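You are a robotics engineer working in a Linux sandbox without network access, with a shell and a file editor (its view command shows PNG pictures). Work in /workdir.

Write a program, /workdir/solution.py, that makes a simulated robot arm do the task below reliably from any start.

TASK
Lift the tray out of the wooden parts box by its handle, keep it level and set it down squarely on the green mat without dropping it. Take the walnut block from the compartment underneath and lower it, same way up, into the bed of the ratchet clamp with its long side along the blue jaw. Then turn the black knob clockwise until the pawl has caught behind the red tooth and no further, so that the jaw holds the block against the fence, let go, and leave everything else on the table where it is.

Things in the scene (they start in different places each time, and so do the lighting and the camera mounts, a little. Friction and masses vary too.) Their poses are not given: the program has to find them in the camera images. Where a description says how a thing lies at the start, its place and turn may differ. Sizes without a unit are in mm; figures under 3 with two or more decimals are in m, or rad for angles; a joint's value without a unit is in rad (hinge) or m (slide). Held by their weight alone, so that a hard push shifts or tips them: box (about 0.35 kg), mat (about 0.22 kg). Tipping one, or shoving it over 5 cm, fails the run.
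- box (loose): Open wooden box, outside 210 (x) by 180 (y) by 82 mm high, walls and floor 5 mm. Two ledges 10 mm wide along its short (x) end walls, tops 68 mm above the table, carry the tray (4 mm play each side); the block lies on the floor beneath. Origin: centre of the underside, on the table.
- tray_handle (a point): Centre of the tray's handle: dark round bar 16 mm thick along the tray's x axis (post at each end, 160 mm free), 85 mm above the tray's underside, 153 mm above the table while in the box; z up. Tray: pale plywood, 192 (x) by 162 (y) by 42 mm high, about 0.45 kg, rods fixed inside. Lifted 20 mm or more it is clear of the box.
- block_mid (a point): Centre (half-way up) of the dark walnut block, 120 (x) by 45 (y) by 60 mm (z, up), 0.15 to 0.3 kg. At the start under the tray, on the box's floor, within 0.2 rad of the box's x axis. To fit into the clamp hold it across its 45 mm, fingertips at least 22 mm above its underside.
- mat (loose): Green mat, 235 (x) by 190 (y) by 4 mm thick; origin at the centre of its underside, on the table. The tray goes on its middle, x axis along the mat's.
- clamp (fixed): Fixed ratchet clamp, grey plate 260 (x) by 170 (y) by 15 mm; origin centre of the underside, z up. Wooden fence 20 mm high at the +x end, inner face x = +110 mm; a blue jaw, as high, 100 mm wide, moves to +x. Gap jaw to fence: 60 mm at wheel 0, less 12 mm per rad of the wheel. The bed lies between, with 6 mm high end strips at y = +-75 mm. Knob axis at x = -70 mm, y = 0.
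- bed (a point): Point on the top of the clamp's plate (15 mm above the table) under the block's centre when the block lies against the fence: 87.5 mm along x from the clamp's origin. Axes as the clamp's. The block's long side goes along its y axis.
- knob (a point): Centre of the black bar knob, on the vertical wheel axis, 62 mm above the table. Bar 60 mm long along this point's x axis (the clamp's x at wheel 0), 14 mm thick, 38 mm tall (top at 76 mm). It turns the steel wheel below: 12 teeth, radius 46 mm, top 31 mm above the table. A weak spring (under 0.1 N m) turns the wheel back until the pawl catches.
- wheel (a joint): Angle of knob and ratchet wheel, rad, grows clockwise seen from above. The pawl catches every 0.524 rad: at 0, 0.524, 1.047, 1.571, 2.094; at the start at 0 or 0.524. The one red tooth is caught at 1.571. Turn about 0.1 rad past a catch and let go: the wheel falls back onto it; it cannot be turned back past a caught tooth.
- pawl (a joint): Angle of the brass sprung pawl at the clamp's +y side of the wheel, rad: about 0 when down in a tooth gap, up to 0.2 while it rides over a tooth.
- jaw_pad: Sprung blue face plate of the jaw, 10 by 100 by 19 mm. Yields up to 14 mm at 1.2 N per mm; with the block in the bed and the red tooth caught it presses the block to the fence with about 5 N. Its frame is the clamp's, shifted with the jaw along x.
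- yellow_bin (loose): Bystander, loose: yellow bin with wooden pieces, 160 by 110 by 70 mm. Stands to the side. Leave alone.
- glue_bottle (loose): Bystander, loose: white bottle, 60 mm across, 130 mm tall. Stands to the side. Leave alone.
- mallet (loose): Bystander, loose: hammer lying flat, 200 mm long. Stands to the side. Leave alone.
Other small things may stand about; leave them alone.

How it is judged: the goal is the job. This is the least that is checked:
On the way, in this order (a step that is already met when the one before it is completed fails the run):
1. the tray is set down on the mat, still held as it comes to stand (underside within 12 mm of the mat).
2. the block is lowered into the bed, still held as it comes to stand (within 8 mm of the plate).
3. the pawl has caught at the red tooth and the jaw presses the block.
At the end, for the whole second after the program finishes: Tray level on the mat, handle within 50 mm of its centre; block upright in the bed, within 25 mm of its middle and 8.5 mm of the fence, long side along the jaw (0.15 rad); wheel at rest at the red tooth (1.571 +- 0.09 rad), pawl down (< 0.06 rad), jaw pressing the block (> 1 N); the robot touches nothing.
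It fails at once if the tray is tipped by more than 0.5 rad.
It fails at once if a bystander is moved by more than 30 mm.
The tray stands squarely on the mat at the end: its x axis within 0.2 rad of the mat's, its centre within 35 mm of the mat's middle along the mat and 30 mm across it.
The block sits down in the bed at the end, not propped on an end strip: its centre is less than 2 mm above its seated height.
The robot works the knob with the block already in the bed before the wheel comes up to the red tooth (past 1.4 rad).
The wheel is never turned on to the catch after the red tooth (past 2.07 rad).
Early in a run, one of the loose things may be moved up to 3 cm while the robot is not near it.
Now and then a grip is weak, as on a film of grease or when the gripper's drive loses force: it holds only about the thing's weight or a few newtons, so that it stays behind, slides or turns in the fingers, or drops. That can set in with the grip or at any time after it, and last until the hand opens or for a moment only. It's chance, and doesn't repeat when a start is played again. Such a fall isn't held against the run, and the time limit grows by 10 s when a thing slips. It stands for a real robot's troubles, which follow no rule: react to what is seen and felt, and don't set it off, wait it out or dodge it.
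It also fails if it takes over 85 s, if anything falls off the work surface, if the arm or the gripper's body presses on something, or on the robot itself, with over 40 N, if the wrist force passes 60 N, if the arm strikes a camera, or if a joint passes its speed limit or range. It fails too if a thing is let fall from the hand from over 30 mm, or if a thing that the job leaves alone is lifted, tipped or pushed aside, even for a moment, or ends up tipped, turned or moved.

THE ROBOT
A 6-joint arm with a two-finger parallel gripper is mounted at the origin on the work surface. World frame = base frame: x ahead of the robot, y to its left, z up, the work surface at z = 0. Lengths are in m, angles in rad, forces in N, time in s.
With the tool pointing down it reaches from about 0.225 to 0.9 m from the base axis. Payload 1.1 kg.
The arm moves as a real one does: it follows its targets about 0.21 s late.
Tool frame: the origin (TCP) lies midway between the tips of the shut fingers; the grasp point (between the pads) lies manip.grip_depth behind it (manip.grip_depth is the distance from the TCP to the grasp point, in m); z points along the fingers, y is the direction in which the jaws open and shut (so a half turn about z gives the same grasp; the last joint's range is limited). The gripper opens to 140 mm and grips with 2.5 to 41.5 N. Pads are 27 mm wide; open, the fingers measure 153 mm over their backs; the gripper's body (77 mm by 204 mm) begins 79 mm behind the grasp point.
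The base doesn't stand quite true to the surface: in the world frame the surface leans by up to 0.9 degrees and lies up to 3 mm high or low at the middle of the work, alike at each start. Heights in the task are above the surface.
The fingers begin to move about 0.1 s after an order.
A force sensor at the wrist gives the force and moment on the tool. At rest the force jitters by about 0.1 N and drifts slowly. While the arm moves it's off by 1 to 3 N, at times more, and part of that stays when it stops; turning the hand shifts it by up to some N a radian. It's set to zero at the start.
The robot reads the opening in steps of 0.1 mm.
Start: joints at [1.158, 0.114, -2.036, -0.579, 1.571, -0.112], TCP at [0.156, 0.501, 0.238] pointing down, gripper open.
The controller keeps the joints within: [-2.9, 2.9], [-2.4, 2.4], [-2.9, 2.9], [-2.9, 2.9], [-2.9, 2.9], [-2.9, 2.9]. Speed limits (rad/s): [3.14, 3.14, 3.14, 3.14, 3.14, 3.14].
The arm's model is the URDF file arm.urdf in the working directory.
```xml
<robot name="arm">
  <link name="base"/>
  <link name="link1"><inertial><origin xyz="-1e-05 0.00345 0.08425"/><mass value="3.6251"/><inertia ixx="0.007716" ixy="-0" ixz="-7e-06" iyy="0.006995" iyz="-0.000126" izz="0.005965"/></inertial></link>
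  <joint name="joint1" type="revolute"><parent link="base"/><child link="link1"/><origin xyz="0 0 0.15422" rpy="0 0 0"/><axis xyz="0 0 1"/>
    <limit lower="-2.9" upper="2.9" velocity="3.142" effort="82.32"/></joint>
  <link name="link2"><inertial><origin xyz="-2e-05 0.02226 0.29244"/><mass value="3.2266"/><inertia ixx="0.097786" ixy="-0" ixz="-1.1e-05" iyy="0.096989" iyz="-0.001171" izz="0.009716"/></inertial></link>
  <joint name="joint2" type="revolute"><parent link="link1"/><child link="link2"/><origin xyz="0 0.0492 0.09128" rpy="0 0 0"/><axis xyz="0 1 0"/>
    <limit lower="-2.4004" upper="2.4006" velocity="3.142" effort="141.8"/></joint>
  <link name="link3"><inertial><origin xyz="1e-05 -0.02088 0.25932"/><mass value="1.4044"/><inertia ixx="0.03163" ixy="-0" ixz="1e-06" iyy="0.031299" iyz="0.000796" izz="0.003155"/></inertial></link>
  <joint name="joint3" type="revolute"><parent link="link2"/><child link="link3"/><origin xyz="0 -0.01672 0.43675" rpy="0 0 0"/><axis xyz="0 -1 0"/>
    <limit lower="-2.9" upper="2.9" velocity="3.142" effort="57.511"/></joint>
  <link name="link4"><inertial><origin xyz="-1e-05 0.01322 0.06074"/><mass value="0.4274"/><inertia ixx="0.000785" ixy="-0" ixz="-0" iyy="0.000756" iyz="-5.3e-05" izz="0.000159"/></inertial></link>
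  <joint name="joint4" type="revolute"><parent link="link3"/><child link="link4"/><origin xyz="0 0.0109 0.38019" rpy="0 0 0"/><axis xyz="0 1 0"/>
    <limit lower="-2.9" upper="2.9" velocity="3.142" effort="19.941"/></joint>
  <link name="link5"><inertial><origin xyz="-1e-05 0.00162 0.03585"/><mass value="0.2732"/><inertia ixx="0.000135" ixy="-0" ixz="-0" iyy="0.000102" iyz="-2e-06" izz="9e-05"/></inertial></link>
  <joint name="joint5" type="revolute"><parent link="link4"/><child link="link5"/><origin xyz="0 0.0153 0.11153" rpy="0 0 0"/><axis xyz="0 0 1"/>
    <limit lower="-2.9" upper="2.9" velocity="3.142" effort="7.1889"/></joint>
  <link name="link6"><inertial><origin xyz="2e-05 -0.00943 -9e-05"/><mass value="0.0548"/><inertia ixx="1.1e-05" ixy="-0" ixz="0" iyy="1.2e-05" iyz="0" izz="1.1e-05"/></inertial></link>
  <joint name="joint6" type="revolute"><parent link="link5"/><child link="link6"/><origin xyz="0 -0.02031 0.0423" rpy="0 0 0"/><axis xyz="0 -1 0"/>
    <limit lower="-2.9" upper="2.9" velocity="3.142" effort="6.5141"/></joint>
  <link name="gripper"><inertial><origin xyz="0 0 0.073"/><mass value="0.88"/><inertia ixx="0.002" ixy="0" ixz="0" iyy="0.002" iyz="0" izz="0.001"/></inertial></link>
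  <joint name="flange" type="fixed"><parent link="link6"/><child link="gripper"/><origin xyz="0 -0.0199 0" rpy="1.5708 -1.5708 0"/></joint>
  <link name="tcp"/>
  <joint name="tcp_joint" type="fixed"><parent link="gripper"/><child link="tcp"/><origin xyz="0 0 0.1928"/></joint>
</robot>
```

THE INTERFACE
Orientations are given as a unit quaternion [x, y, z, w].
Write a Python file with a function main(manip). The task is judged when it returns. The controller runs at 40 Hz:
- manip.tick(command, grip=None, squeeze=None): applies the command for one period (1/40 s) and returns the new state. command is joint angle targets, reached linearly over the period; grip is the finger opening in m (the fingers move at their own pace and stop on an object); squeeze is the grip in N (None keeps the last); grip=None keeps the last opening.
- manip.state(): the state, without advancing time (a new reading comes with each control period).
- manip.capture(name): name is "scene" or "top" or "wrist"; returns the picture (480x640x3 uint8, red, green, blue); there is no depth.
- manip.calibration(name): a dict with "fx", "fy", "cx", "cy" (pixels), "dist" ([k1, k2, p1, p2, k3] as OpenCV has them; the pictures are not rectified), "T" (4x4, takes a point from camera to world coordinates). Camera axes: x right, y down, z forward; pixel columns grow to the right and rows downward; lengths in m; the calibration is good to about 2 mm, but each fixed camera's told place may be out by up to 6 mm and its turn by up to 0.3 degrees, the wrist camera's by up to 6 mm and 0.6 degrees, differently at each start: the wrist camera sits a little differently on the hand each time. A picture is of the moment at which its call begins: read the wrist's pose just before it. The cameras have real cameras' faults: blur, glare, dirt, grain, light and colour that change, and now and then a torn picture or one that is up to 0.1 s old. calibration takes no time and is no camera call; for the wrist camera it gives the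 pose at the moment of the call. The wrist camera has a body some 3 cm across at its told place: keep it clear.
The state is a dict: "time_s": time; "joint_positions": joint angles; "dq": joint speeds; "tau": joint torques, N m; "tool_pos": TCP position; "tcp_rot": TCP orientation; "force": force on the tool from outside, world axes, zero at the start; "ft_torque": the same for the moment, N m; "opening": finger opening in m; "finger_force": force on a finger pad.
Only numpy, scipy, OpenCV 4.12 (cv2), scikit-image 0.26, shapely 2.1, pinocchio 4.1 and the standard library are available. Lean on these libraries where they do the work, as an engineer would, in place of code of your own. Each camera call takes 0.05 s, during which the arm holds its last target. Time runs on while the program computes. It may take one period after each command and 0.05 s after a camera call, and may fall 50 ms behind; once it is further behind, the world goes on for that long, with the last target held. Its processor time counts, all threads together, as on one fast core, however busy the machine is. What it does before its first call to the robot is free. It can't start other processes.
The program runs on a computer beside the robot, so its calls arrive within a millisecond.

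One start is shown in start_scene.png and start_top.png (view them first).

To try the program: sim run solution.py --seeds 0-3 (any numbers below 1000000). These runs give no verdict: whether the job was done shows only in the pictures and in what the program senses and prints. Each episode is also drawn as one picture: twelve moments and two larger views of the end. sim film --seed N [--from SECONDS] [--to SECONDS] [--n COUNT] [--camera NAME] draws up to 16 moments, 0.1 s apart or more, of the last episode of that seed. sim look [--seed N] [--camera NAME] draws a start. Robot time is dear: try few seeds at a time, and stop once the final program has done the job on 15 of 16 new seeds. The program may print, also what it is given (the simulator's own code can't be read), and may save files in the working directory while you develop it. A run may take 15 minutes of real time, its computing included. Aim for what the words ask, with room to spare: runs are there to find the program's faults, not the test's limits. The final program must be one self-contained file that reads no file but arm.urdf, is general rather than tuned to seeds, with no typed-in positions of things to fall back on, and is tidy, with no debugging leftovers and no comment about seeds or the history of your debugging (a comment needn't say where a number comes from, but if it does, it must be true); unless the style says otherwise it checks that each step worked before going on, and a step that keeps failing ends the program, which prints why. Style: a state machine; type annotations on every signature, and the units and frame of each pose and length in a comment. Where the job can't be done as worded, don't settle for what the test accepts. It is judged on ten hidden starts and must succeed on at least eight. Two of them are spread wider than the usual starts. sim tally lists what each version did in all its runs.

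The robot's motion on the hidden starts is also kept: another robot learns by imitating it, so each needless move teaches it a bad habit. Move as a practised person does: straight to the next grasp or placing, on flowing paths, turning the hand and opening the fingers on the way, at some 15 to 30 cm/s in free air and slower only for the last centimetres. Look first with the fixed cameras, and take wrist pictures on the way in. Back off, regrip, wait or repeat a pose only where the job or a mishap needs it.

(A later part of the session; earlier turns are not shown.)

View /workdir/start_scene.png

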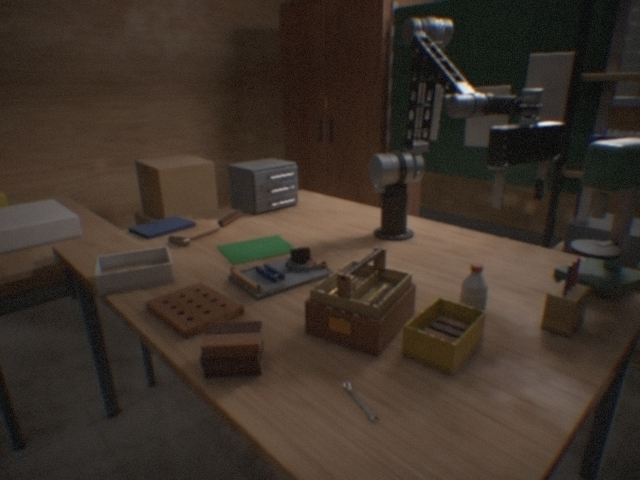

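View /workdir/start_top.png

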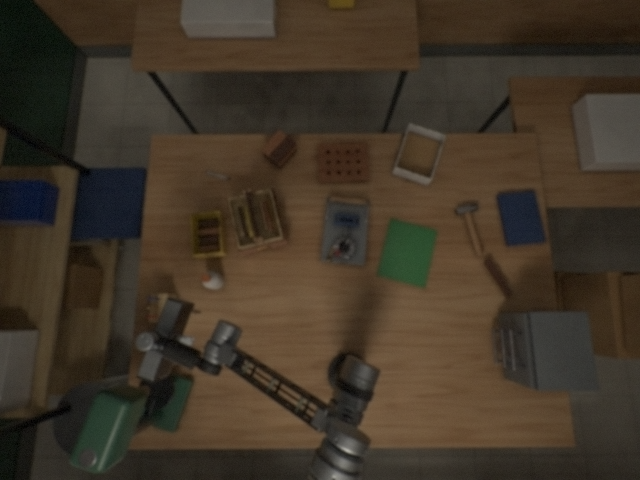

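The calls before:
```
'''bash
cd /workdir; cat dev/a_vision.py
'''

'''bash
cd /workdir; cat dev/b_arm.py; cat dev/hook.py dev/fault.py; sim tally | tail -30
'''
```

```text
"""Tray onto the mat, block into the ratchet clamp, knob turned to the red tooth.

Units are m, rad, N and s unless a comment says otherwise. Frames:
  world  the robot's base frame;
  table  the world frame, shifted and leant so that the real surface is z = 0;
  tool   origin at the TCP, z along the fingers, y along the jaws' travel;
  hand   the tool frame turned half about x, so that z points up when the tool points down;
  thing  origin at the centre of the thing's underside, z up, x along its long side.
A Pose is [x, y, z, lean about x, lean about y, yaw]; a Frame is the same as a 4x4 matrix.

Things are modelled as boxes. Their outlines are matched to edges in the pictures, and one
Kalman filter estimates their poses along with the cameras' mounting errors and the table's lean.
"""
from __future__ import annotations

import itertools
from collections import deque
from dataclasses import dataclass, replace
from enum import Enum, auto
from typing import Any, Callable, NamedTuple, Sequence

import cv2
import numpy as np
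import pinocchio as pin
from scipy import ndimage

Pose = np.ndarray  # (6,): m and rad
Frame = np.ndarray  # (4, 4): m
Span = tuple[float, float]

# ---------------------------------------------------------------------------- geometry

TRAY_HEIGHT = 0.042  # m, tray frame: the rim
HANDLE_HEIGHT = 0.085  # m, tray frame: axis of the handle
HANDLE_WIDTH = 0.016  # m
LEDGE_HEIGHT = 0.068  # m, box frame: where the tray rests
BOX_HEIGHT = 0.082  # m, box frame
BOX_FLOOR = 0.005  # m, box frame
MAT_HEIGHT = 0.004  # m, mat frame
BLOCK_WIDTH = 0.045  # m, block frame y
BLOCK_HEIGHT = 0.060  # m, block frame z
PLATE_HEIGHT = 0.015  # m, clamp frame
FENCE_X = 0.110  # m, clamp frame: inner face
FENCE_HEIGHT = 0.035  # m, clamp frame
OPEN_GAP = 0.060  # m from jaw to fence at wheel 0
JAW_FEED = 0.012  # m per rad of the wheel
KNOB_X = -0.070  # m, clamp frame
KNOB_TOP = 0.076  # m, clamp frame
KNOB_WIDTH = 0.014  # m
TOOTH = np.pi / 6  # rad from catch to catch
RED_CATCH = 3  # teeth from wheel 0
WORK_CENTRE = np.array([0.5, 0.0, 0.0])  # m, world: middle of the area ahead that the arm reaches
WORK_REACH = (0.36, 0.65)  # m, world: half sizes of that area
FLIP = np.diag([1.0, -1.0, -1.0, 1.0])  # hand frame <-> tool frame


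def frame_of(pose: Sequence[float]) -> Frame:
    """Matrix form of a pose, in the same frame."""
    frame = np.eye(4)
    frame[:3, :3] = pin.exp3(np.array([pose[3], pose[4], 0.0])) @ pin.exp3(np.array([0.0, 0.0, pose[5]]))
    frame[:3, 3] = pose[:3]
    return frame


def pose_of(frame: Frame) -> Pose:
    """Inverse of frame_of."""
    up = frame[:3, 2]
    sine = max(np.hypot(up[0], up[1]), 1e-12)
    lean = np.array([-up[1], up[0], 0.0]) * np.arctan2(sine, up[2]) / sine
    turn = pin.exp3(-lean) @ frame[:3, :3]
    return np.array([*frame[:3, 3], lean[0], lean[1], np.arctan2(turn[1, 0], turn[0, 0])])


def shift(x: float = 0.0, y: float = 0.0, z: float = 0.0, yaw: float = 0.0) -> Frame:
    """An offset (m) and turn (rad) within the frame it is multiplied onto."""
    return frame_of([x, y, z, 0.0, 0.0, yaw])


def within(outer: Frame, frame: Frame) -> Frame:
    """A frame expressed in another; both are given in one common frame."""
    return np.linalg.solve(outer, frame)


def moved(frame: Frame, points: np.ndarray) -> np.ndarray:
    """Points (m) of a frame, expressed in its parent."""
    return points @ frame[:3, :3].T + frame[:3, 3]


def wrapped(angle: float, period: float = np.pi) -> float:
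    """The equivalent angle (rad) nearest to zero."""
    return (angle + period / 2) % period - period / 2


# ---------------------------------------------------------------------------- models

# Weights on log(red, green, blue) that come out higher on a part than beside it.
BRIGHT = (0.25, 0.25, 0.25)
DARK = (-0.25, -0.25, -0.25)
GREEN = (-1.0, 1.0, 0.0)
BLUE = (-1.0, 0.0, 1.0)
WOOD = (1.0, 0.0, -1.0)
YELLOW = (0.0, 1.0, -1.0)
WALNUT = (-1.6, 0.0, 1.2)


class Part(NamedTuple):
    """A box-shaped part of a thing."""
    frame: Frame  # its centre, in the thing's frame
    half: np.ndarray  # m, half sizes
    colour: Sequence[float] | None  # None: it only hides what is behind it
    axes: str  # the directions of those edges that show well
    skip: str  # faces, such as "+x", whose edges do not show well


def part(x: Span, y: Span, z: Span, colour: Sequence[float] | None = None, axes: str = "xy",
         skip: str = "", mount: Frame = np.eye(4)) -> Part:
    """A part from its extents in mm within `mount`, a frame given in the thing's frame."""
    spans = np.array([x, y, z]) / 1000.0
    return Part(mount @ shift(*spans.mean(axis=1)), np.ptp(spans, axis=1) / 2, colour, axes, skip)


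def walls(half_x: float, half_y: float, z: Span, colour: Sequence[float] | None = None) -> list[Part]:
    """Four 5 mm walls; outer half sizes and heights in mm, thing frame."""
    sides = [part((-half_x, half_x), (s * half_y, s * (half_y - 5)), z, colour, "x") for s in (-1, 1)]
    ends = [part((s * half_x, s * (half_x - 5)), (-half_y, half_y), z, colour, "y") for s in (-1, 1)]
    return sides + ends


def ratchet_parts(catch: float) -> list[Part]:
    """Jaw, knob and the knob's white mark with the wheel at the given catch, in the clamp's frame."""
    feed, wheel = JAW_FEED * catch * TOOTH, shift(x=KNOB_X, yaw=-catch * TOOTH)
    return [part((40, 50), (-50, 50), (16, 35), BLUE, mount=shift(x=min(feed, OPEN_GAP - BLOCK_WIDTH))),
            part((11.5, 22), (-50, 50), (16, 35), BLUE, mount=shift(x=feed)),
            part((-29, 29), (-7, 7), (48, 76), DARK, mount=wheel),
            part((8, 27.5), (-2.5, 2.5), (76.5, 76.5), BRIGHT, mount=wheel)]


def block_parts(colour: Sequence[float], skip: str = "") -> list[Part]:
    """The block, and the three grey discs on its top as octagons."""
    return [part((-59.5, 59.5), (-22.3, 22.3), (1, 59), colour, skip=skip)] + [
        part((-7, 7), (-2, 2), (60.3, 60.3), BLUE, "y", mount=shift(x=x, yaw=eighth * np.pi / 4))
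        for x in (-0.03, 0.0, 0.03) for eighth in range(4)]


def pad_parts(opening: float) -> list[Part]:
    """The finger pads at an opening (m), in the hand frame."""
    inner = 500.0 * opening  # mm
    return [part((-11.6, 11.6), (s * (inner + 0.3), s * (inner + 3)), (1, 55), DARK, "xz", skip="+z") for s in (-1, 1)]


def hand_parts(opening: float) -> list[Part]:
    """Fingers and gripper body with a margin, at an opening (m), in the hand frame."""
    inner = 500.0 * opening  # mm
    tips = [part((-16, 16), (s * (inner - 2), s * (inner + 11)), (-3, 60)) for s in (-1, 1)]
    roots = [part((-18, 18), (s * (inner + 1), s * (inner + 22)), (50, 90)) for s in (-1, 1)]
    return tips + roots + [part((-20, 17), (-102, 102), (88, 110))]


TRAY_PARTS = walls(96, 81, (42, 42), BRIGHT) + walls(96, 81, (0, 41)) + [
    part((-96, 96), (-81, 81), (0, 5)),
    part((-80, 80), (-8, 8), (84, 86), DARK, "x"),
    part((80, 90), (-17, 17), (5, 91)),
    part((-90, -80), (-17, 17), (5, 91)),
    part((-55, 60), (44.5, 55.5), (11, 13), DARK, "x"),
    part((-60, 55), (24, 36), (11, 13), YELLOW, "x"),
]
CLAMP_PARTS = [
    part((-130, 130), (-85, 85), (0, 15), BLUE, skip="+x"),  # plate
    part((110, 124), (-70, 70), (15, 35), WOOD, "y", skip="+x"),  # fence
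    part((40, 110), (75, 81), (21, 21), BRIGHT, "x"),  # end strips
    part((40, 110), (-81, -75), (21, 21), BRIGHT, "x"),
]
BOX_PARTS = walls(105, 90, (0, 82))
MAT_PARTS = [part((-117.5, 117.5), (-95, 95), (0, 4), GREEN)]
BLOCK_ON_WOOD = block_parts(WALNUT)
BLOCK_ON_CLAMP = block_parts(DARK, skip="-z")


class Edges(NamedTuple):
    """Short pieces of a thing's outline; m, in the thing's frame."""
    middle: np.ndarray
    reach: np.ndarray  # from the middle to one end
    inside: np.ndarray  # a point within the part
    colour: np.ndarray


def outline(parts: Sequence[Part], eye: np.ndarray, piece: float) -> Edges:
    """Silhouettes of the parts seen from `eye` (m, thing frame), cut into pieces about `piece` m long."""
    rows = []
    for frame, half, colour, axes, skip in parts:
        if colour is None:
            continue
        local_eye = (eye - frame[:3, 3]) @ frame[:3, :3]
        arms = (frame[:3, :3] * half).T
        for along in map("xyz".index, axes):
            a, b = (along + 1) % 3, (along + 2) % 3
            count = max(1, round(2 * half[along] / piece))
            for side_a, side_b in itertools.product((-1, 1), repeat=2):
                if (side_a * local_eye[a] > half[a]) == (side_b * local_eye[b] > half[b]):
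                    continue
                if "-+"[side_a > 0] + "xyz"[a] in skip or "-+"[side_b > 0] + "xyz"[b] in skip:
                    continue
                row = np.empty((count, 4, 3))
                row[:] = frame[:3, 3] + side_a * arms[a] + side_b * arms[b], arms[along] / count, frame[:3, 3], colour
                row[:, 0] += np.outer((2 * np.arange(count) + 1) / count - 1, arms[along])
                rows.append(row)
    return Edges(*np.concatenate(rows).transpose(1, 0, 2))


def hidden(points: np.ndarray, eye: np.ndarray, solids: Sequence[tuple[Frame, np.ndarray]]) -> np.ndarray:
    """Which points lie behind one of the solids (frame, half sizes), seen from `eye`; m, world."""
    frames = np.array([frame for frame, _ in solids])
    halves = np.maximum(np.array([half for _, half in solids]) - 0.0005, 0.0)[:, None]
    start = (eye - frames[:, :3, 3])[:, None] @ frames[:, :3, :3]
    rays = (points - eye) @ frames[:, :3, :3] + 1e-12
    low, high = (-halves - start) / rays, (halves - start) / rays
    enter, leave = np.minimum(low, high).max(axis=2), np.maximum(low, high).min(axis=2)
    return ((enter < leave) & (enter > 0) & (enter < 1)).any(axis=0)


# ---------------------------------------------------------------------------- vision

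LATEST = 0.1  # s by which a picture may be late
EDGE_SLOPE = 0.03  # log brightness per pixel at which an edge scores one half
BLACK_LEVEL = 12.0  # grey levels added so that grain in the dark does not count as contrast


@dataclass
class Picture:
    """A picture and the circumstances in which it was taken."""
    camera: str
    pixels: np.ndarray
    calibration: dict
    hand: Frame  # world
    opening: float  # m
    twist: np.ndarray  # m/s and rad/s, camera frame: the camera's own motion

    def project(self, points: np.ndarray) -> np.ndarray:
        """Pixel positions of points (m, camera frame)."""
        lens = self.calibration
        k1, k2, p1, p2, k3 = lens["dist"]
        x, y = (points[:, :2] / np.maximum(points[:, 2:], 0.01)).T
        r2 = x * x + y * y
        radial = 1 + r2 * (k1 + r2 * (k2 + r2 * k3))
        return np.column_stack([lens["fx"] * (x * radial + 2 * p1 * x * y + p2 * (r2 + 2 * x * x)) + lens["cx"],
                                lens["fy"] * (y * radial + 2 * p2 * x * y + p1 * (r2 + 2 * y * y)) + lens["cy"]])

    def sample(self, places: np.ndarray) -> np.ndarray:
        """Colours at a grid of pixel positions."""
        return cv2.remap(self.pixels, places.astype(np.float32), None, cv2.INTER_LINEAR,
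                         borderMode=cv2.BORDER_REPLICATE).astype(np.float32)


def edge_score(slope: np.ndarray) -> np.ndarray:
    """Squash slopes into -1..1, so that no single strong edge outvotes the rest."""
    return slope / (np.abs(slope) + EDGE_SLOPE)


def search_plane(picture: Picture, view: Frame, parts: Sequence[Part], extent: Sequence[float], cell: float,
                 count: int) -> list[Frame]:
    """The likeliest frames of a thing, given in a guessed frame along whose xy plane it may slide and turn.

    `view` is the guess in the camera frame, `extent` the search's reach to either side in x, y (m)
    and yaw (rad), and `cell` (m) its resolution.
    """
    tops = [p._replace(frame=p.frame @ shift(z=p.half[2]), half=p.half * [1, 1, 0]) for p in parts]
    edges = outline(tops, np.array([0.0, 0.0, 10.0]), 0.03)
    rim = int(np.linalg.norm(edges.middle[:, :2], axis=1).max() / cell) + 1  # cells that the thing reaches
    xs, ys = (cell * np.arange(-int(reach / cell) - rim, int(reach / cell) + rim + 1) for reach in extent[:2])
    grid = np.stack(np.meshgrid(xs, ys, [0.0], indexing="ij"), axis=-1).reshape(-1, 3)
    inward = np.cross(edges.reach, [0.0, 0.0, 1.0])
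    inward /= np.linalg.norm(inward, axis=1, keepdims=True)
    inward *= np.sign(np.sum(inward * (edges.inside - edges.middle), axis=1, keepdims=True))
    # Pieces of one kind (height, colour, direction) share a score map.
    kinds, kind_of = np.unique(np.column_stack([edges.middle[:, 2], edges.colour, inward[:, :2]]).round(3) + 0.0,
                               axis=0, return_inverse=True)
    plans = {}  # height in the thing's frame -> the picture as a plan view at that height
    for z in set(kinds[:, 0]):
        places = picture.project(moved(view @ shift(z=z), grid))
        plans[z] = np.log(picture.sample(places.reshape(len(xs), len(ys), 2)) + BLACK_LEVEL)
    slopes = [np.gradient(cv2.GaussianBlur(plans[kind[0]] @ kind[1:4].astype(np.float32), (0, 0), 0.7))
              for kind in kinds]
    yaws = np.linspace(-extent[2], extent[2], 2 * round(extent[2] / 0.09) + 1)
    rows, columns = len(xs) - 2 * rim, len(ys) - 2 * rim
    votes = np.zeros((len(yaws), rows, columns), np.float32)
    for vote, yaw in zip(votes, yaws):
        turn = shift(yaw=yaw)[:2, :2]
        cells = np.rint(edges.middle[:, :2] @ turn.T / cell).astype(int) + rim
        for index, (kind, (slope_x, slope_y)) in enumerate(zip(kinds, slopes)):
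            normal_x, normal_y = (turn @ kind[4:]).tolist()
            score = edge_score(normal_x * slope_x + normal_y * slope_y)
            for i, j in cells[kind_of.ravel() == index]:
                vote += score[i:i + rows, j:j + columns]
    best, frames = votes.max(axis=0), []
    for _ in range(count):
        i, j = np.unravel_index(best.argmax(), best.shape)
        frames.append(shift(xs[i + rim], ys[j + rim], 0.0, yaws[votes[:, i, j].argmax()]))
        best[max(i - 5, 0):i + 6, max(j - 5, 0):j + 6] = -np.inf
    return frames


def knob_likeness(picture: Picture, view: Frame, catch: int) -> float:
    """Correlation with the knob's top, black with a white mark, at a catch; `view` is the clamp in the camera frame."""
    template = np.zeros((57, 13), np.float32)  # 1 mm cells
    template[36:56, 4:9] = 1.0
    grid = np.stack(np.meshgrid(np.arange(-33, 34), np.arange(-11, 12), [0], indexing="ij"), axis=-1)[:, :, 0] / 1000.0
    places = picture.project(moved(view @ shift(KNOB_X, 0.0, KNOB_TOP, -catch * TOOTH), grid.reshape(-1, 3)))
    plan = picture.sample(places.reshape(*grid.shape[:2], 2)).mean(axis=2)
    return float(cv2.matchTemplate(plan, template, cv2.TM_CCOEFF_NORMED).max())


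class Fit(NamedTuple):
    """The outcome of matching one model to one picture."""
    good: bool  # whether enough of the model was found to trust the fit
    share: float  # of the visible outline that lies on an edge of the picture
    support: float  # sum of the edge scores of those pieces
    mean: np.ndarray
    covariance: np.ndarray


class Scene:
    """Kalman filter over the things (table frame), the table (world) and the cameras' errors (own frames)."""

    NAMES = ("wrist", "top", "table", "tray", "box", "mat", "clamp", "block")
    SLOT = {name: slice(6 * i, 6 * i + 6) for i, name in enumerate(NAMES)}
    AGE = 6 * len(NAMES)  # index of the current picture's age, s
    # Length (m) of the outline's pieces, and the least fraction of them that must be in view.
    DETAIL = {"pads": (0.012, 0.5), "tray": (0.025, 0.35), "mat": (0.018, 0.2),
              "clamp": (0.02, 0.35), "block": (0.015, 0.45)}

    def __init__(self) -> None:
        self.mean = np.zeros(self.AGE + 1)
        self.covariance = np.zeros((self.AGE + 1, self.AGE + 1))
        self.parts: dict[str, list[Part]] = {}  # the things whose place is known
        self.assume("wrist", np.zeros(6), [0.003] * 3 + [0.006] * 3)
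        self.assume("top", np.zeros(6), [0.005] * 3 + [0.005] * 3)
        self.assume("table", np.zeros(6), [0, 0, 0.002, 0.009, 0.009, 0])

    def assume(self, name: str, pose: Pose, spread: Sequence[float], parts: list[Part] | None = None) -> None:
        """Start an estimate afresh; `spread` holds the pose's standard deviations (m, rad)."""
        slot = self.SLOT[name]
        self.mean[slot] = pose
        self.covariance[slot, :] = self.covariance[:, slot] = 0.0
        self.covariance[slot, slot] = np.diag(np.square(spread))
        if parts is not None:
            self.parts[name] = parts

    def pose(self, name: str) -> Pose:
        """A thing's pose in the table frame."""
        return self.mean[self.SLOT[name]].copy()

    def table(self, mean: np.ndarray | None = None) -> Frame:
        """The table frame in the world."""
        mean = self.mean if mean is None else mean
        frame = frame_of(mean[self.SLOT["table"]])
        frame[:3, 3] += WORK_CENTRE - frame[:3, :3] @ WORK_CENTRE
        return frame

    def frame(self, name: str, mean: np.ndarray | None = None) -> Frame:
        """A thing's frame in the world."""
        mean = self.mean if mean is None else mean
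        return self.table(mean) @ frame_of(mean[self.SLOT[name]])

    def camera(self, picture: Picture, mean: np.ndarray) -> Frame:
        """The camera's frame in the world at the time of the picture."""
        return picture.calibration["T"] @ frame_of(mean[self.SLOT[picture.camera]] - mean[self.AGE] * picture.twist)

    def solids(self, models: dict[str, list[Part]], mean: np.ndarray) -> list[tuple[Frame, np.ndarray]]:
        """Frame (world) and half sizes (m) of every part of the given things."""
        frames = {name: self.frame(name, mean) for name in models}
        return [(frames[name] @ p.frame, p.half) for name, parts in models.items() for p in parts]

    def fingers_fit(self, hand: Frame, opening: float) -> bool:
        """Whether the fingers, `opening` (m) apart, can come down to `hand` (world) past box, tray and clamp."""
        solids = self.solids({name: self.parts[name] for name in ("box", "tray", "clamp")}, self.mean)
        tips = np.array([(x, side * (opening / 2 + y), -0.002) for side in (-1, 1)
                         for x in np.linspace(-0.015, 0.015, 9) for y in np.linspace(0.0, 0.012, 5)])
        return not hidden(moved(hand, tips), moved(hand, np.array([0.0, 0.0, 10.0])), solids).any()

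    def scan(self, picture: Picture, name: str, parts: list[Part], mean: np.ndarray,
             width: int) -> tuple[np.ndarray, np.ndarray]:
        """Edge scores within `width` pixels across each visible piece of outline, and the pieces' Jacobian."""
        camera = self.camera(picture, mean)
        frame = picture.hand if name == "pads" else self.frame(name, mean)
        view = within(camera, frame)
        piece, least_seen = self.DETAIL[name]
        edges = outline(parts, within(frame, camera)[:3, 3], piece)
        points = moved(view, edges.middle)
        middle = picture.project(points)
        seen = (points[:, 2] > 0.05) & np.all((middle > 6) & (middle < [633, 473]), axis=1)
        if name != "pads":
            solids = [(picture.hand @ p.frame, p.half) for p in hand_parts(picture.opening)]
            solids += self.solids({**self.parts, name: parts}, mean)
            seen &= ~hidden(moved(frame, edges.middle), camera[:3, 3], solids)
        if seen.mean() < least_seen:
            return np.zeros((0, 2 * width + 1)), np.zeros((0, len(mean)))
        edges, points, middle = Edges(*(field[seen] for field in edges)), points[seen], middle[seen]

        reach = picture.project(moved(view, edges.middle + edges.reach)) - middle
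        normal = reach[:, ::-1] * [1, -1] / np.linalg.norm(reach, axis=1, keepdims=True)
        inside = picture.project(moved(view, 0.9 * edges.middle + 0.1 * edges.inside)) - middle
        normal *= np.sign(np.sum(normal * inside, axis=1, keepdims=True))
        along, across = np.linspace(-0.8, 0.8, 7), np.arange(-width - 3, width + 4)
        places = (middle[:, None, None] + reach[:, None, None] * along[:, None, None]
                  + normal[:, None, None] * across[:, None])
        colours = picture.sample(places.reshape(-1, len(across), 2)).reshape(*places.shape[:3], 3).mean(axis=1)
        slopes = ndimage.gaussian_filter1d(colours, 1.1, axis=1, order=1)
        slopes /= ndimage.uniform_filter1d(colours.mean(axis=2, keepdims=True), 21, axis=1) + BLACK_LEVEL
        scores = edge_score(np.einsum("nac,nc->na", slopes[:, 3:-3], edges.colour))

        # Pixels along the normal per metre that a piece moves, in the camera's frame and in the world.
        gain = np.column_stack([normal, -np.sum(normal * points[:, :2], axis=1) / points[:, 2]])
        gain *= picture.calibration["fx"] / points[:, 2:]
        world_gain, world_points = gain @ camera[:3, :3].T, moved(camera, points)
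        jacobian = np.zeros((len(points), len(mean)))
        jacobian[:, self.SLOT[picture.camera]] = -np.hstack([gain, np.cross(points, gain)])
        jacobian[:, self.AGE] = -jacobian[:, self.SLOT[picture.camera]] @ picture.twist
        if name != "pads":
            for owner, pivot in ((name, frame[:3, 3]), ("table", WORK_CENTRE)):
                jacobian[:, self.SLOT[owner]] = np.hstack([world_gain, np.cross(world_points - pivot, world_gain)])
        return scores, jacobian

    @staticmethod
    def best_step(scores: np.ndarray, jacobian: np.ndarray, covariance: np.ndarray) -> np.ndarray:
        """Grid search along the three least certain ways in which the outline can shift."""
        variances, modes = np.linalg.eigh(jacobian @ covariance @ jacobian.T)
        sigmas, modes = np.sqrt(np.maximum(variances[-3:], 1e-9)), modes[:, -3:]
        shifts = modes * sigmas  # pixels per standard deviation
        extents = 3 * np.abs(shifts).max(axis=0)
        pitch = 1.0  # pixels between neighbouring trials
        while np.prod(2 * np.ceil(extents / pitch) + 1) > 12000:
            pitch *= 1.15
        axes = [np.linspace(-3, 3, 2 * int(np.ceil(extent / pitch)) + 1) for extent in extents]
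        trials = np.stack(np.meshgrid(*axes), axis=-1).reshape(-1, 3).astype(np.float32)
        widened = ndimage.maximum_filter1d(np.maximum(scores, 0), 2 * int(pitch / 2 + 0.5) + 1, axis=1)
        totals = -0.15 * np.sum(trials ** 2, axis=1)
        for row, row_shift in zip(widened, shifts.astype(np.float32)):
            totals += row.take((trials @ row_shift + len(row) / 2).astype(np.intp), mode="clip")
        return covariance @ jacobian.T @ (modes @ (trials[totals.argmax()] / sigmas))

    @staticmethod
    def pinned(normals: np.ndarray, matched: np.ndarray) -> bool:
        """Whether the matched pieces, given their normals in plan, fix a thing in every direction."""
        angles = np.linspace(0.0, np.pi, 24, endpoint=False)
        grips = np.cos(np.arctan2(normals[:, 1:], normals[:, :1]) - angles) ** 2
        return bool(np.all(matched @ grips >= np.maximum(3.0, 0.4 * grips.sum(axis=0))))

    def fit(self, picture: Picture, name: str, parts: list[Part], drift: Sequence[float] | None = None,
            start: Pose | None = None) -> Fit:
        """Match a model to a picture, leaving the estimate as it is.

        The thing may be about `drift` away from its estimate, or from `start` (m, rad; table frame).
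        """
        prior, covariance = self.mean.copy(), self.covariance.copy()
        if start is not None:
            prior[self.SLOT[name]] = start
        if drift is not None:
            covariance[self.SLOT[name], self.SLOT[name]] += np.diag(np.square(drift))
        prior[self.AGE] = covariance[self.AGE, :] = covariance[:, self.AGE] = 0.0
        covariance[self.AGE, self.AGE] = (0.4 * LATEST) ** 2
        unseen = Fit(False, 0.0, 0.0, prior, covariance)
        scores, jacobian = self.scan(picture, name, parts, prior, 90 if picture.camera == "wrist" else 25)
        if len(scores) < 10:
            return unseen
        mean = prior + self.best_step(scores, jacobian, covariance)
        for width in (10, 6, 4) if picture.camera == "wrist" else (5, 4):
            scores, jacobian = self.scan(picture, name, parts, mean, width)
            if len(scores) < 10:
                return unseen
            nearness = np.exp(-0.5 * (np.arange(1 - width, width) / (0.7 * width)) ** 2)
            inner = scores[:, 1:-1]
            peaks = np.where((inner >= scores[:, :-2]) & (inner > scores[:, 2:]), inner, 0.0)
            rows, index = np.arange(len(scores)), (peaks * nearness).argmax(axis=1)
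            left, top, right = (scores[rows, index + k] for k in range(3))
            between = 0.5 * (right - left) / np.maximum(2 * top - left - right, 1e-6)
            offset = index + 1 - width + np.clip(between, -0.5, 0.5)
            strength = np.maximum(peaks[rows, index], 0.0)
            residual, innovation = offset, offset + jacobian @ (mean - prior)
            for tolerance in (0.8 * width, 0.5 * width, 0.5 * width):  # pixels
                weights = strength / (1 + (residual / tolerance) ** 2) ** 2 / 1.5 ** 2
                information = jacobian.T * weights
                posterior = np.linalg.solve(np.eye(len(mean)) + covariance @ information @ jacobian, covariance)
                mean = prior + posterior @ information @ innovation
                residual = innovation - jacobian @ (mean - prior)
        matched = (np.abs(residual) < 1.7) & (strength > 0.2)
        if mean[self.AGE] < 0:  # a picture can be late, but not early
            mean = mean - posterior[self.AGE] * mean[self.AGE] / posterior[self.AGE, self.AGE]
        share, support = float(matched.mean()), float(strength @ matched)
        # Fine edges are lost from far off, and on the black pads.
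        needed = 0.45 if picture.camera == "top" or name == "pads" else 0.58
        good = share >= needed and support >= 7.0
        if good and name != "pads":
            good = self.pinned(jacobian[:, self.SLOT[name]][:, :2], matched)
        return Fit(good, share, support, mean, (posterior + posterior.T) / 2)

    def adopt(self, fit: Fit) -> bool:
        """Take a fit as the new estimate if it is good."""
        if fit.good:
            self.mean, self.covariance = fit.mean, fit.covariance
        return fit.good

    def observe(self, picture: Picture, name: str, drift: Sequence[float] | None = None) -> bool:
        """Refine a thing's pose from a picture; says whether it was seen well."""
        return self.adopt(self.fit(picture, name, self.parts[name], drift))

    def candidates(self, picture: Picture, parts: list[Part], guess: Frame, extent: Sequence[float], cell: float,
                   count: int) -> list[Frame]:
        """search_plane with the guess and the results in the table frame."""
        self.mean[self.AGE] = 0.0
        view = within(self.camera(picture, self.mean), self.table() @ guess)
        return [guess @ frame for frame in search_plane(picture, view, parts, extent, cell, count)]

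    def locate(self, picture: Picture, name: str, parts: list[Part], extent: Sequence[float], cell: float) -> bool:
        """Find a thing that may be far from its estimate; `extent` and `cell` are as for search_plane."""
        drift = (cell, cell, 0.0, 0.0, 0.0, 0.04)
        fits = [self.fit(picture, name, parts, drift, pose_of(frame))
                for frame in self.candidates(picture, parts, frame_of(self.pose(name)), extent, cell, 3)]
        found = self.adopt(max(fits, key=lambda fit: fit.support))
        if found:
            self.parts[name] = parts
        return found

    def locate_fallen(self, picture: Picture, name: str, parts: list[Part], top: float, cell: float) -> bool:
        """Find a thing near where it was last known, at any height and possibly leaning on something.

        `top` (m, thing frame) is the height of the face that shows; `cell` is as for search_plane.
        """
        last = self.pose(name)
        self.assume(name, last, [0.006, 0.006, 0.012, 0.1, 0.1, 0.06])
        guesses = [(shift(*last[:2], height), np.pi) for height in (0.005, 0.03, 0.055, 0.08)]
        guesses += [(shift(*last[:2], 0.065, last[5]) @ frame_of([0, 0, 0, roll, 0, 0]), 0.45)
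                    for roll in (-0.75, -0.5, 0.5, 0.75)]
        poses = [pose_of(frame @ frame_of([0.0, 0.0, top, *lean, 0.0]) @ shift(z=-top))
                 for guess, turn in guesses
                 for frame in self.candidates(picture, parts, guess, (0.15, 0.15, turn), cell, 2)
                 for lean in ((0.0, 0.0), (-0.25, 0.0), (0.25, 0.0), (0.0, -0.25), (0.0, 0.25))]
        corners = np.concatenate([moved(p.frame, p.half * list(itertools.product((-1, 1), repeat=3))) for p in parts])

        def merit(fit: Fit) -> float:
            """The fit's support, or nothing if it sinks the thing into the table."""
            return fit.support * (moved(frame_of(fit.mean[self.SLOT[name]]), corners)[:, 2].min() > -0.015)

        for keep in (10, 5, 2, 1):
            fits = sorted((self.fit(picture, name, parts, start=pose) for pose in poses), key=merit, reverse=True)
            poses = [fit.mean[self.SLOT[name]] for fit in fits[:keep]]
        # A slight lean hardly shows from above, so it is believed only if it explains the picture clearly better.
        level = pose_of(frame_of(poses[0]) @ shift(z=top)) * [1, 1, 1, 0, 0, 1]
        level[2] = max(level[2] - top, 0.002)
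        self.assume(name, level, [0.004, 0.004, 0.004, 0.0, 0.0, 0.04])
        level_fit = self.fit(picture, name, parts)
        if fits[0].share < 0.75:  # so many trials always yield some partial match
            self.mean[self.SLOT[name]] = last
            return False
        self.parts[name] = parts
        return self.adopt(level_fit if level_fit.good and level_fit.support > 0.75 * fits[0].support else fits[0])
```

```text


# ---------------------------------------------------------------------------- motion

PERIOD = 0.025  # s
LAG = 0.21  # s by which the arm trails its targets
SPEED = 0.28  # m/s in free air
CLOSE_SPEED = 0.2  # m/s when coming down, or lifting a thing out
TURN_SPEED = 1.4  # rad/s
RAMP = 0.35  # s to get up to speed
JOINT_STEP = 2.4 * PERIOD  # rad: the most a joint's target moves per period
JOINT_RANGE = np.array([2.85, 2.35, 2.85, 2.85, 2.85, 2.85])  # rad
ARM_OFFSET = 0.0587  # m by which the tool's axis lies to the side of the plane that the first joint turns
FORCE_LIMIT = 40.0  # N at the wrist at which any move is broken off
KNOCK = 22.0  # N of sudden change at which any move is broken off
GIVE = 0.0003  # m/s per N with which the hand yields while it turns the knob
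UP = np.array([0.0, 0.0, 1.0, 0.0, 0.0, 0.0])  # a pose's height component


class Mishap(Exception):
    """A step did not work; `resume` may name the step that puts it right."""

    def __init__(self, reason: str, resume: Step | None = None) -> None:
        super().__init__(reason)
        self.resume = resume


class Stroke(NamedTuple):
    """A smooth change of the hand's pose. Strokes that overlap in time add up to a rounded path."""
    change: Pose  # world
    start: float  # s
    duration: float  # s

    def done(self, time: float) -> float:
        """The fraction covered by `time` (s): steady speed between two cosine ramps."""
        ramp = min(RAMP, self.duration / 2)
        elapsed = min(max(time - self.start, 0.0), self.duration)
        part_time = min(elapsed, self.duration - elapsed)
        if part_time > ramp:
            way = part_time - ramp / 2
        else:
            way = (part_time - ramp / np.pi * np.sin(np.pi * part_time / ramp)) / 2
        fraction = way / (self.duration - ramp)
        return fraction if elapsed < self.duration / 2 else 1 - fraction

    def time_at(self, fraction: float) -> float:
        """The time (s) at which the given fraction is covered."""
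        times = self.start + np.linspace(0.0, self.duration, 30)
        return float(np.interp(fraction, [self.done(time) for time in times], times))


def stroke_time(change: Pose, speed: float = SPEED) -> float:
    """How long (s) a change of pose takes at a top speed (m/s)."""
    steady = max(np.linalg.norm(change[:3]) / speed, np.linalg.norm(change[3:]) / TURN_SPEED)
    return steady + RAMP if steady > RAMP else max(2 * np.sqrt(steady * RAMP), 0.2)


class Arm:
    """Moves the hand along blended strokes and reads the sensors."""

    def __init__(self, manip: Any) -> None:
        self.model = pin.buildModelFromUrdf("arm.urdf")
        self.data = self.model.createData()
        self.tcp = self.model.getFrameId("tcp")
        self.manip = manip
        self.state = manip.state()
        self.joints = np.array(self.state["joint_positions"])  # rad, the last targets
        self.origin = pose_of(self.hand)  # world: the pose to which the strokes are added
        self.strokes: list[Stroke] = []
        self.opening = self.state["opening"]  # m, as ordered
        self.squeeze = 20.0  # N, as ordered
        self.trail = deque([(self.time, self.hand)], maxlen=4)  # recent (s, hand frame in the world)
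        self.forces = deque([np.array(self.state["force"])], maxlen=12)  # N, world

    @property
    def time(self) -> float:
        """Robot time, s."""
        return self.state["time_s"]

    @property
    def hand(self) -> Frame:
        """The measured hand frame in the world."""
        return pin.XYZQUATToSE3(np.r_[self.state["tool_pos"], self.state["tcp_rot"]]).homogeneous @ FLIP

    @property
    def goal(self) -> Pose:
        """Where the present strokes end, world."""
        return self.origin + sum(stroke.change for stroke in self.strokes)

    @property
    def end_time(self) -> float:
        """When the present strokes end, s."""
        return max([self.time] + [stroke.start + stroke.duration for stroke in self.strokes])

    def target(self, time: float) -> Pose:
        """The hand's ordered pose (world) at a time (s)."""
        return self.origin + sum(stroke.change * stroke.done(time) for stroke in self.strokes)

    def push(self, change: Pose, duration: float | None = None, start: float | None = None) -> Stroke:
        """Add a stroke (world); by default it starts now and goes at the free-air speed."""
        self.strokes.append(Stroke(change, self.time if start is None else start, duration or stroke_time(change)))
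        return self.strokes[-1]

    def halt(self) -> None:
        """Drop all strokes and let the arm come to rest where the hand is now."""
        yaw = self.target(self.time)[5]
        self.origin, self.strokes = pose_of(self.hand), []
        self.origin[5] = yaw + wrapped(self.origin[5] - yaw, 2 * np.pi)
        for _ in range(self.forces.maxlen):
            self.tick()

    def brake(self) -> None:
        """Drop all strokes and run out at the last target."""
        self.origin, self.strokes = self.target(self.time), []

    def solve(self, pose: Pose) -> np.ndarray:
        """Joint angles (rad) for a hand pose (world) close to the last one."""
        goal, joints = pin.SE3(frame_of(pose) @ FLIP), self.joints
        for _ in range(3):
            pin.framesForwardKinematics(self.model, self.data, joints)
            error = pin.log6(self.data.oMf[self.tcp].actInv(goal)).vector
            jacobian = pin.computeFrameJacobian(self.model, self.data, joints, self.tcp)
            joints = joints + jacobian.T @ np.linalg.solve(jacobian @ jacobian.T + 1e-5 * np.eye(6), error)
        return np.clip(joints, -JOINT_RANGE, JOINT_RANGE)

    def tick(self) -> None:
        """Run one control period."""
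        self.state = self.manip.state()
        step = self.solve(self.target(self.time + PERIOD)) - self.joints
        self.joints = self.joints + step / max(1.0, np.abs(step).max() / JOINT_STEP)
        self.state = self.manip.tick(self.joints, grip=self.opening, squeeze=self.squeeze)
        self.trail.append((self.time, self.hand))
        self.forces.append(np.array(self.state["force"]))
        self.origin = self.origin + sum(s.change for s in self.strokes if s.start + s.duration <= self.time)
        self.strokes = [s for s in self.strokes if s.start + s.duration > self.time]

    def picture(self, camera: str) -> Picture:
        """Take a picture."""
        self.state = self.manip.state()
        calibration, hand, twist = self.manip.calibration(camera), self.hand, np.zeros(6)
        then, earlier_hand = self.trail[0]
        if camera == "wrist" and self.time > then:
            earlier_camera = earlier_hand @ within(hand, calibration["T"])
            twist = -pose_of(within(calibration["T"], earlier_camera)) / (self.time - then)
        picture = Picture(camera, self.manip.capture(camera), calibration, hand, self.state["opening"], twist)
        self.state = self.manip.state()
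        return picture


# ---- development recorder
import pickle as _pk, time as _tm, os as _os
_main=main
FAULT=None
def main(manip):
    rec={'log':[],'pics':[],'fits':[],'steps':[]}
    np.set_printoptions(suppress=True,linewidth=200)
    class M:
        def __getattr__(s,n):return getattr(manip,n)
        def tick(s,q,grip=None,squeeze=None):
            if FAULT:grip,squeeze=FAULT(rec,manip.state(),grip,squeeze)
            st=manip.tick(q,grip=grip,squeeze=squeeze);rec['log'].append((q,grip,squeeze,st));return st
    op,of,oa=Arm.picture,Scene.fit,Job.misplaced
    def pic(s,c):
        p=op(s,c);rec['pics'].append((s.time,vars(p)));return p
    def fit(s,p,n,parts,*a,**k):
        f=of(s,p,n,parts,*a,**k);rec['fits'].append((len(rec['pics'])-1,n,[tuple(x) for x in parts],f.share,f.support,f.mean.copy(),p.twist));rec['mean']=s.mean;return f
    def ag(s,n,seat,l):
        e=pose_of(within(seat,s.scene.frame(n)));e[5]=wrapped(e[5]);print('  placed',n,(e*1e3).round(0));return oa(s,n,seat,l)
    osd,osh=Job.set_down,Job.see_held
    def sd(s,seat,l):
        osd(s,seat,l);print('  seat',s.hold.name,(within(seat,s.arm.hand@s.hold.offset)[:3,3]*1e3).round(1),{k:round(v) for k,v in s.evidence.items()},'held',rec.pop('h',''))
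    def sh(s,p):
        o=s.hold.offset;osh(s,p);f=rec['fits'][-1];e=pose_of(within(o,within(p.hand,s.scene.frame(s.hold.name,f[5]))))
        rec['h']=rec.get('h','')+' %.2f%s%s'%(f[3],(e*1e3).round().astype(int)[[0,2,3,4]],'*'*(o is not s.hold.offset))
    Job.set_down,Job.see_held=sd,sh
    Arm.picture,Scene.fit,Job.misplaced=pic,fit,ag
    saved={'set_down':osd,'see_held':osh}
    for st in Step:
        n=st.name.lower()
        if hasattr(Job,n):
            saved[n]=getattr(Job,n)
            def w(s,n=n):
                rec['steps'].append((s.arm.time,n));return saved[n](s)
            setattr(Job,n,w)
    try:_main(M())
    finally:
        Arm.picture,Scene.fit,Job.misplaced=op,of,oa
        for n,f in saved.items():setattr(Job,n,f)
        rec['end']=[(manip.capture(n),manip.calibration(n)) for n in('top','wrist','scene')]
        i='%d'%(_tm.time_ns()//10**6%10**8);_pk.dump(rec,open('/workdir/data/r_%s.pkl'%i,'wb'))
        ff='';last=-9
        for q,gr,sq,st in rec['log']:
            if abs(st['finger_force']-last)>9:last=st['finger_force'];ff+=' %.2f:%.0f'%(st['time_s'],last)
        print('  ff',ff[:300]);ts=np.array([l[3]['time_s'] for l in rec['log']]);print('  gaps',[(round(float(a),1),round(float(b),2)) for a,b in zip(ts,np.diff(ts)) if b>.085])
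        print('REC',i,'wrist',(rec['mean'][:6]*1e3).round(1),'table',(rec['mean'][14:17]*1e3).round(1))
        if 0:print('  ',' '.join('%d%s%.2f/%.0f'%(f[0],f[1][0],f[3],f[4]) for f in rec['fits'] if f[0]!=1 and sum(g[0]==f[0] for g in rec['fits'])<12))
import sys
step,dt,kind=sys.argv[1],float(sys.argv[2]),sys.argv[3]
open('/workdir/dev/f_%s.py'%sys.argv[4],'w').write(open('/workdir/dev/rec.py').read()+f'''
def FAULT(rec,st,grip,sq):
    t=[t for t,n in rec['steps'] if n=={step!r}]
    if not t or st['time_s']<t[0]+{dt} or rec.get('over'):return grip,sq
    if grip>0.005:rec['over']=1;return grip,sq
    w=rec.setdefault('w',st['opening'])
    if {kind!r}=='drop' and st['time_s']<t[0]+{dt}+.3:return w+.004,2.5
    if {kind!r}=='slide':return (w+.002,2.5) if st['finger_force']>1 and not rec.get('s') else (rec.setdefault('s',1)*grip,sq)
    if {kind!r}=='loose':return w+.012,2.5
    return grip,2.5
''')
versions 1-11: 38 runs
version 12, dev/f_d.py: 1 runs, on seeds 12; peak wrist force 13 N, highest fall 0 mm, largest shift of a thing to be left alone 0 mm
version 13, dev/f_a.py: 2 runs, on seeds 13-14; peak wrist force 16 N, highest fall 22 mm, largest shift of a thing to be left alone 1 mm
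version 14, dev/f_b.py: 3 runs, on seeds 15-17; peak wrist force 15 N, highest fall 81 mm, largest shift of a thing to be left alone 0 mm
version 15, dev/f_c.py: 1 runs, on seeds 18; peak wrist force 61 N, highest fall 28 mm, largest shift of a thing to be left alone 2 mm
version 16, dev/f_d.py: 1 runs, on seeds 19; peak wrist force 14 N, highest fall 0 mm, largest shift of a thing to be left alone 0 mm
version 17, dev/f_c.py: 1 runs, on seeds 18; peak wrist force 11 N, highest fall 27 mm, largest shift of a thing to be left alone 2 mm
version 18, dev/f_a.py: 2 runs, on seeds 20-21; peak wrist force 17 N, highest fall 26 mm, largest shift of a thing to be left alone 2 mm
version 19, solution.py: 8 runs, on seeds 100-107; peak wrist force 50 N, highest fall 0 mm, largest shift of a thing to be left alone 0 mm
version 20, dev/rec.py: 1 runs, on seeds 106; peak wrist force 16 N, highest fall 0 mm, largest shift of a thing to be left alone 0 mm
version 21, dev/f_s.py: 2 runs, on seeds 105-106; peak wrist force 14 N, highest fall 0 mm, largest shift of a thing to be left alone 0 mm
version 22, dev/f_s.py: 2 runs, on seeds 105-106; peak wrist force 12 N, highest fall 0 mm, largest shift of a thing to be left alone 0 mm
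version 23, solution.py as it stands: 8 runs, on seeds 200-207; peak wrist force 35 N, highest fall 0 mm, largest shift of a thing to be left alone 0 mm
```

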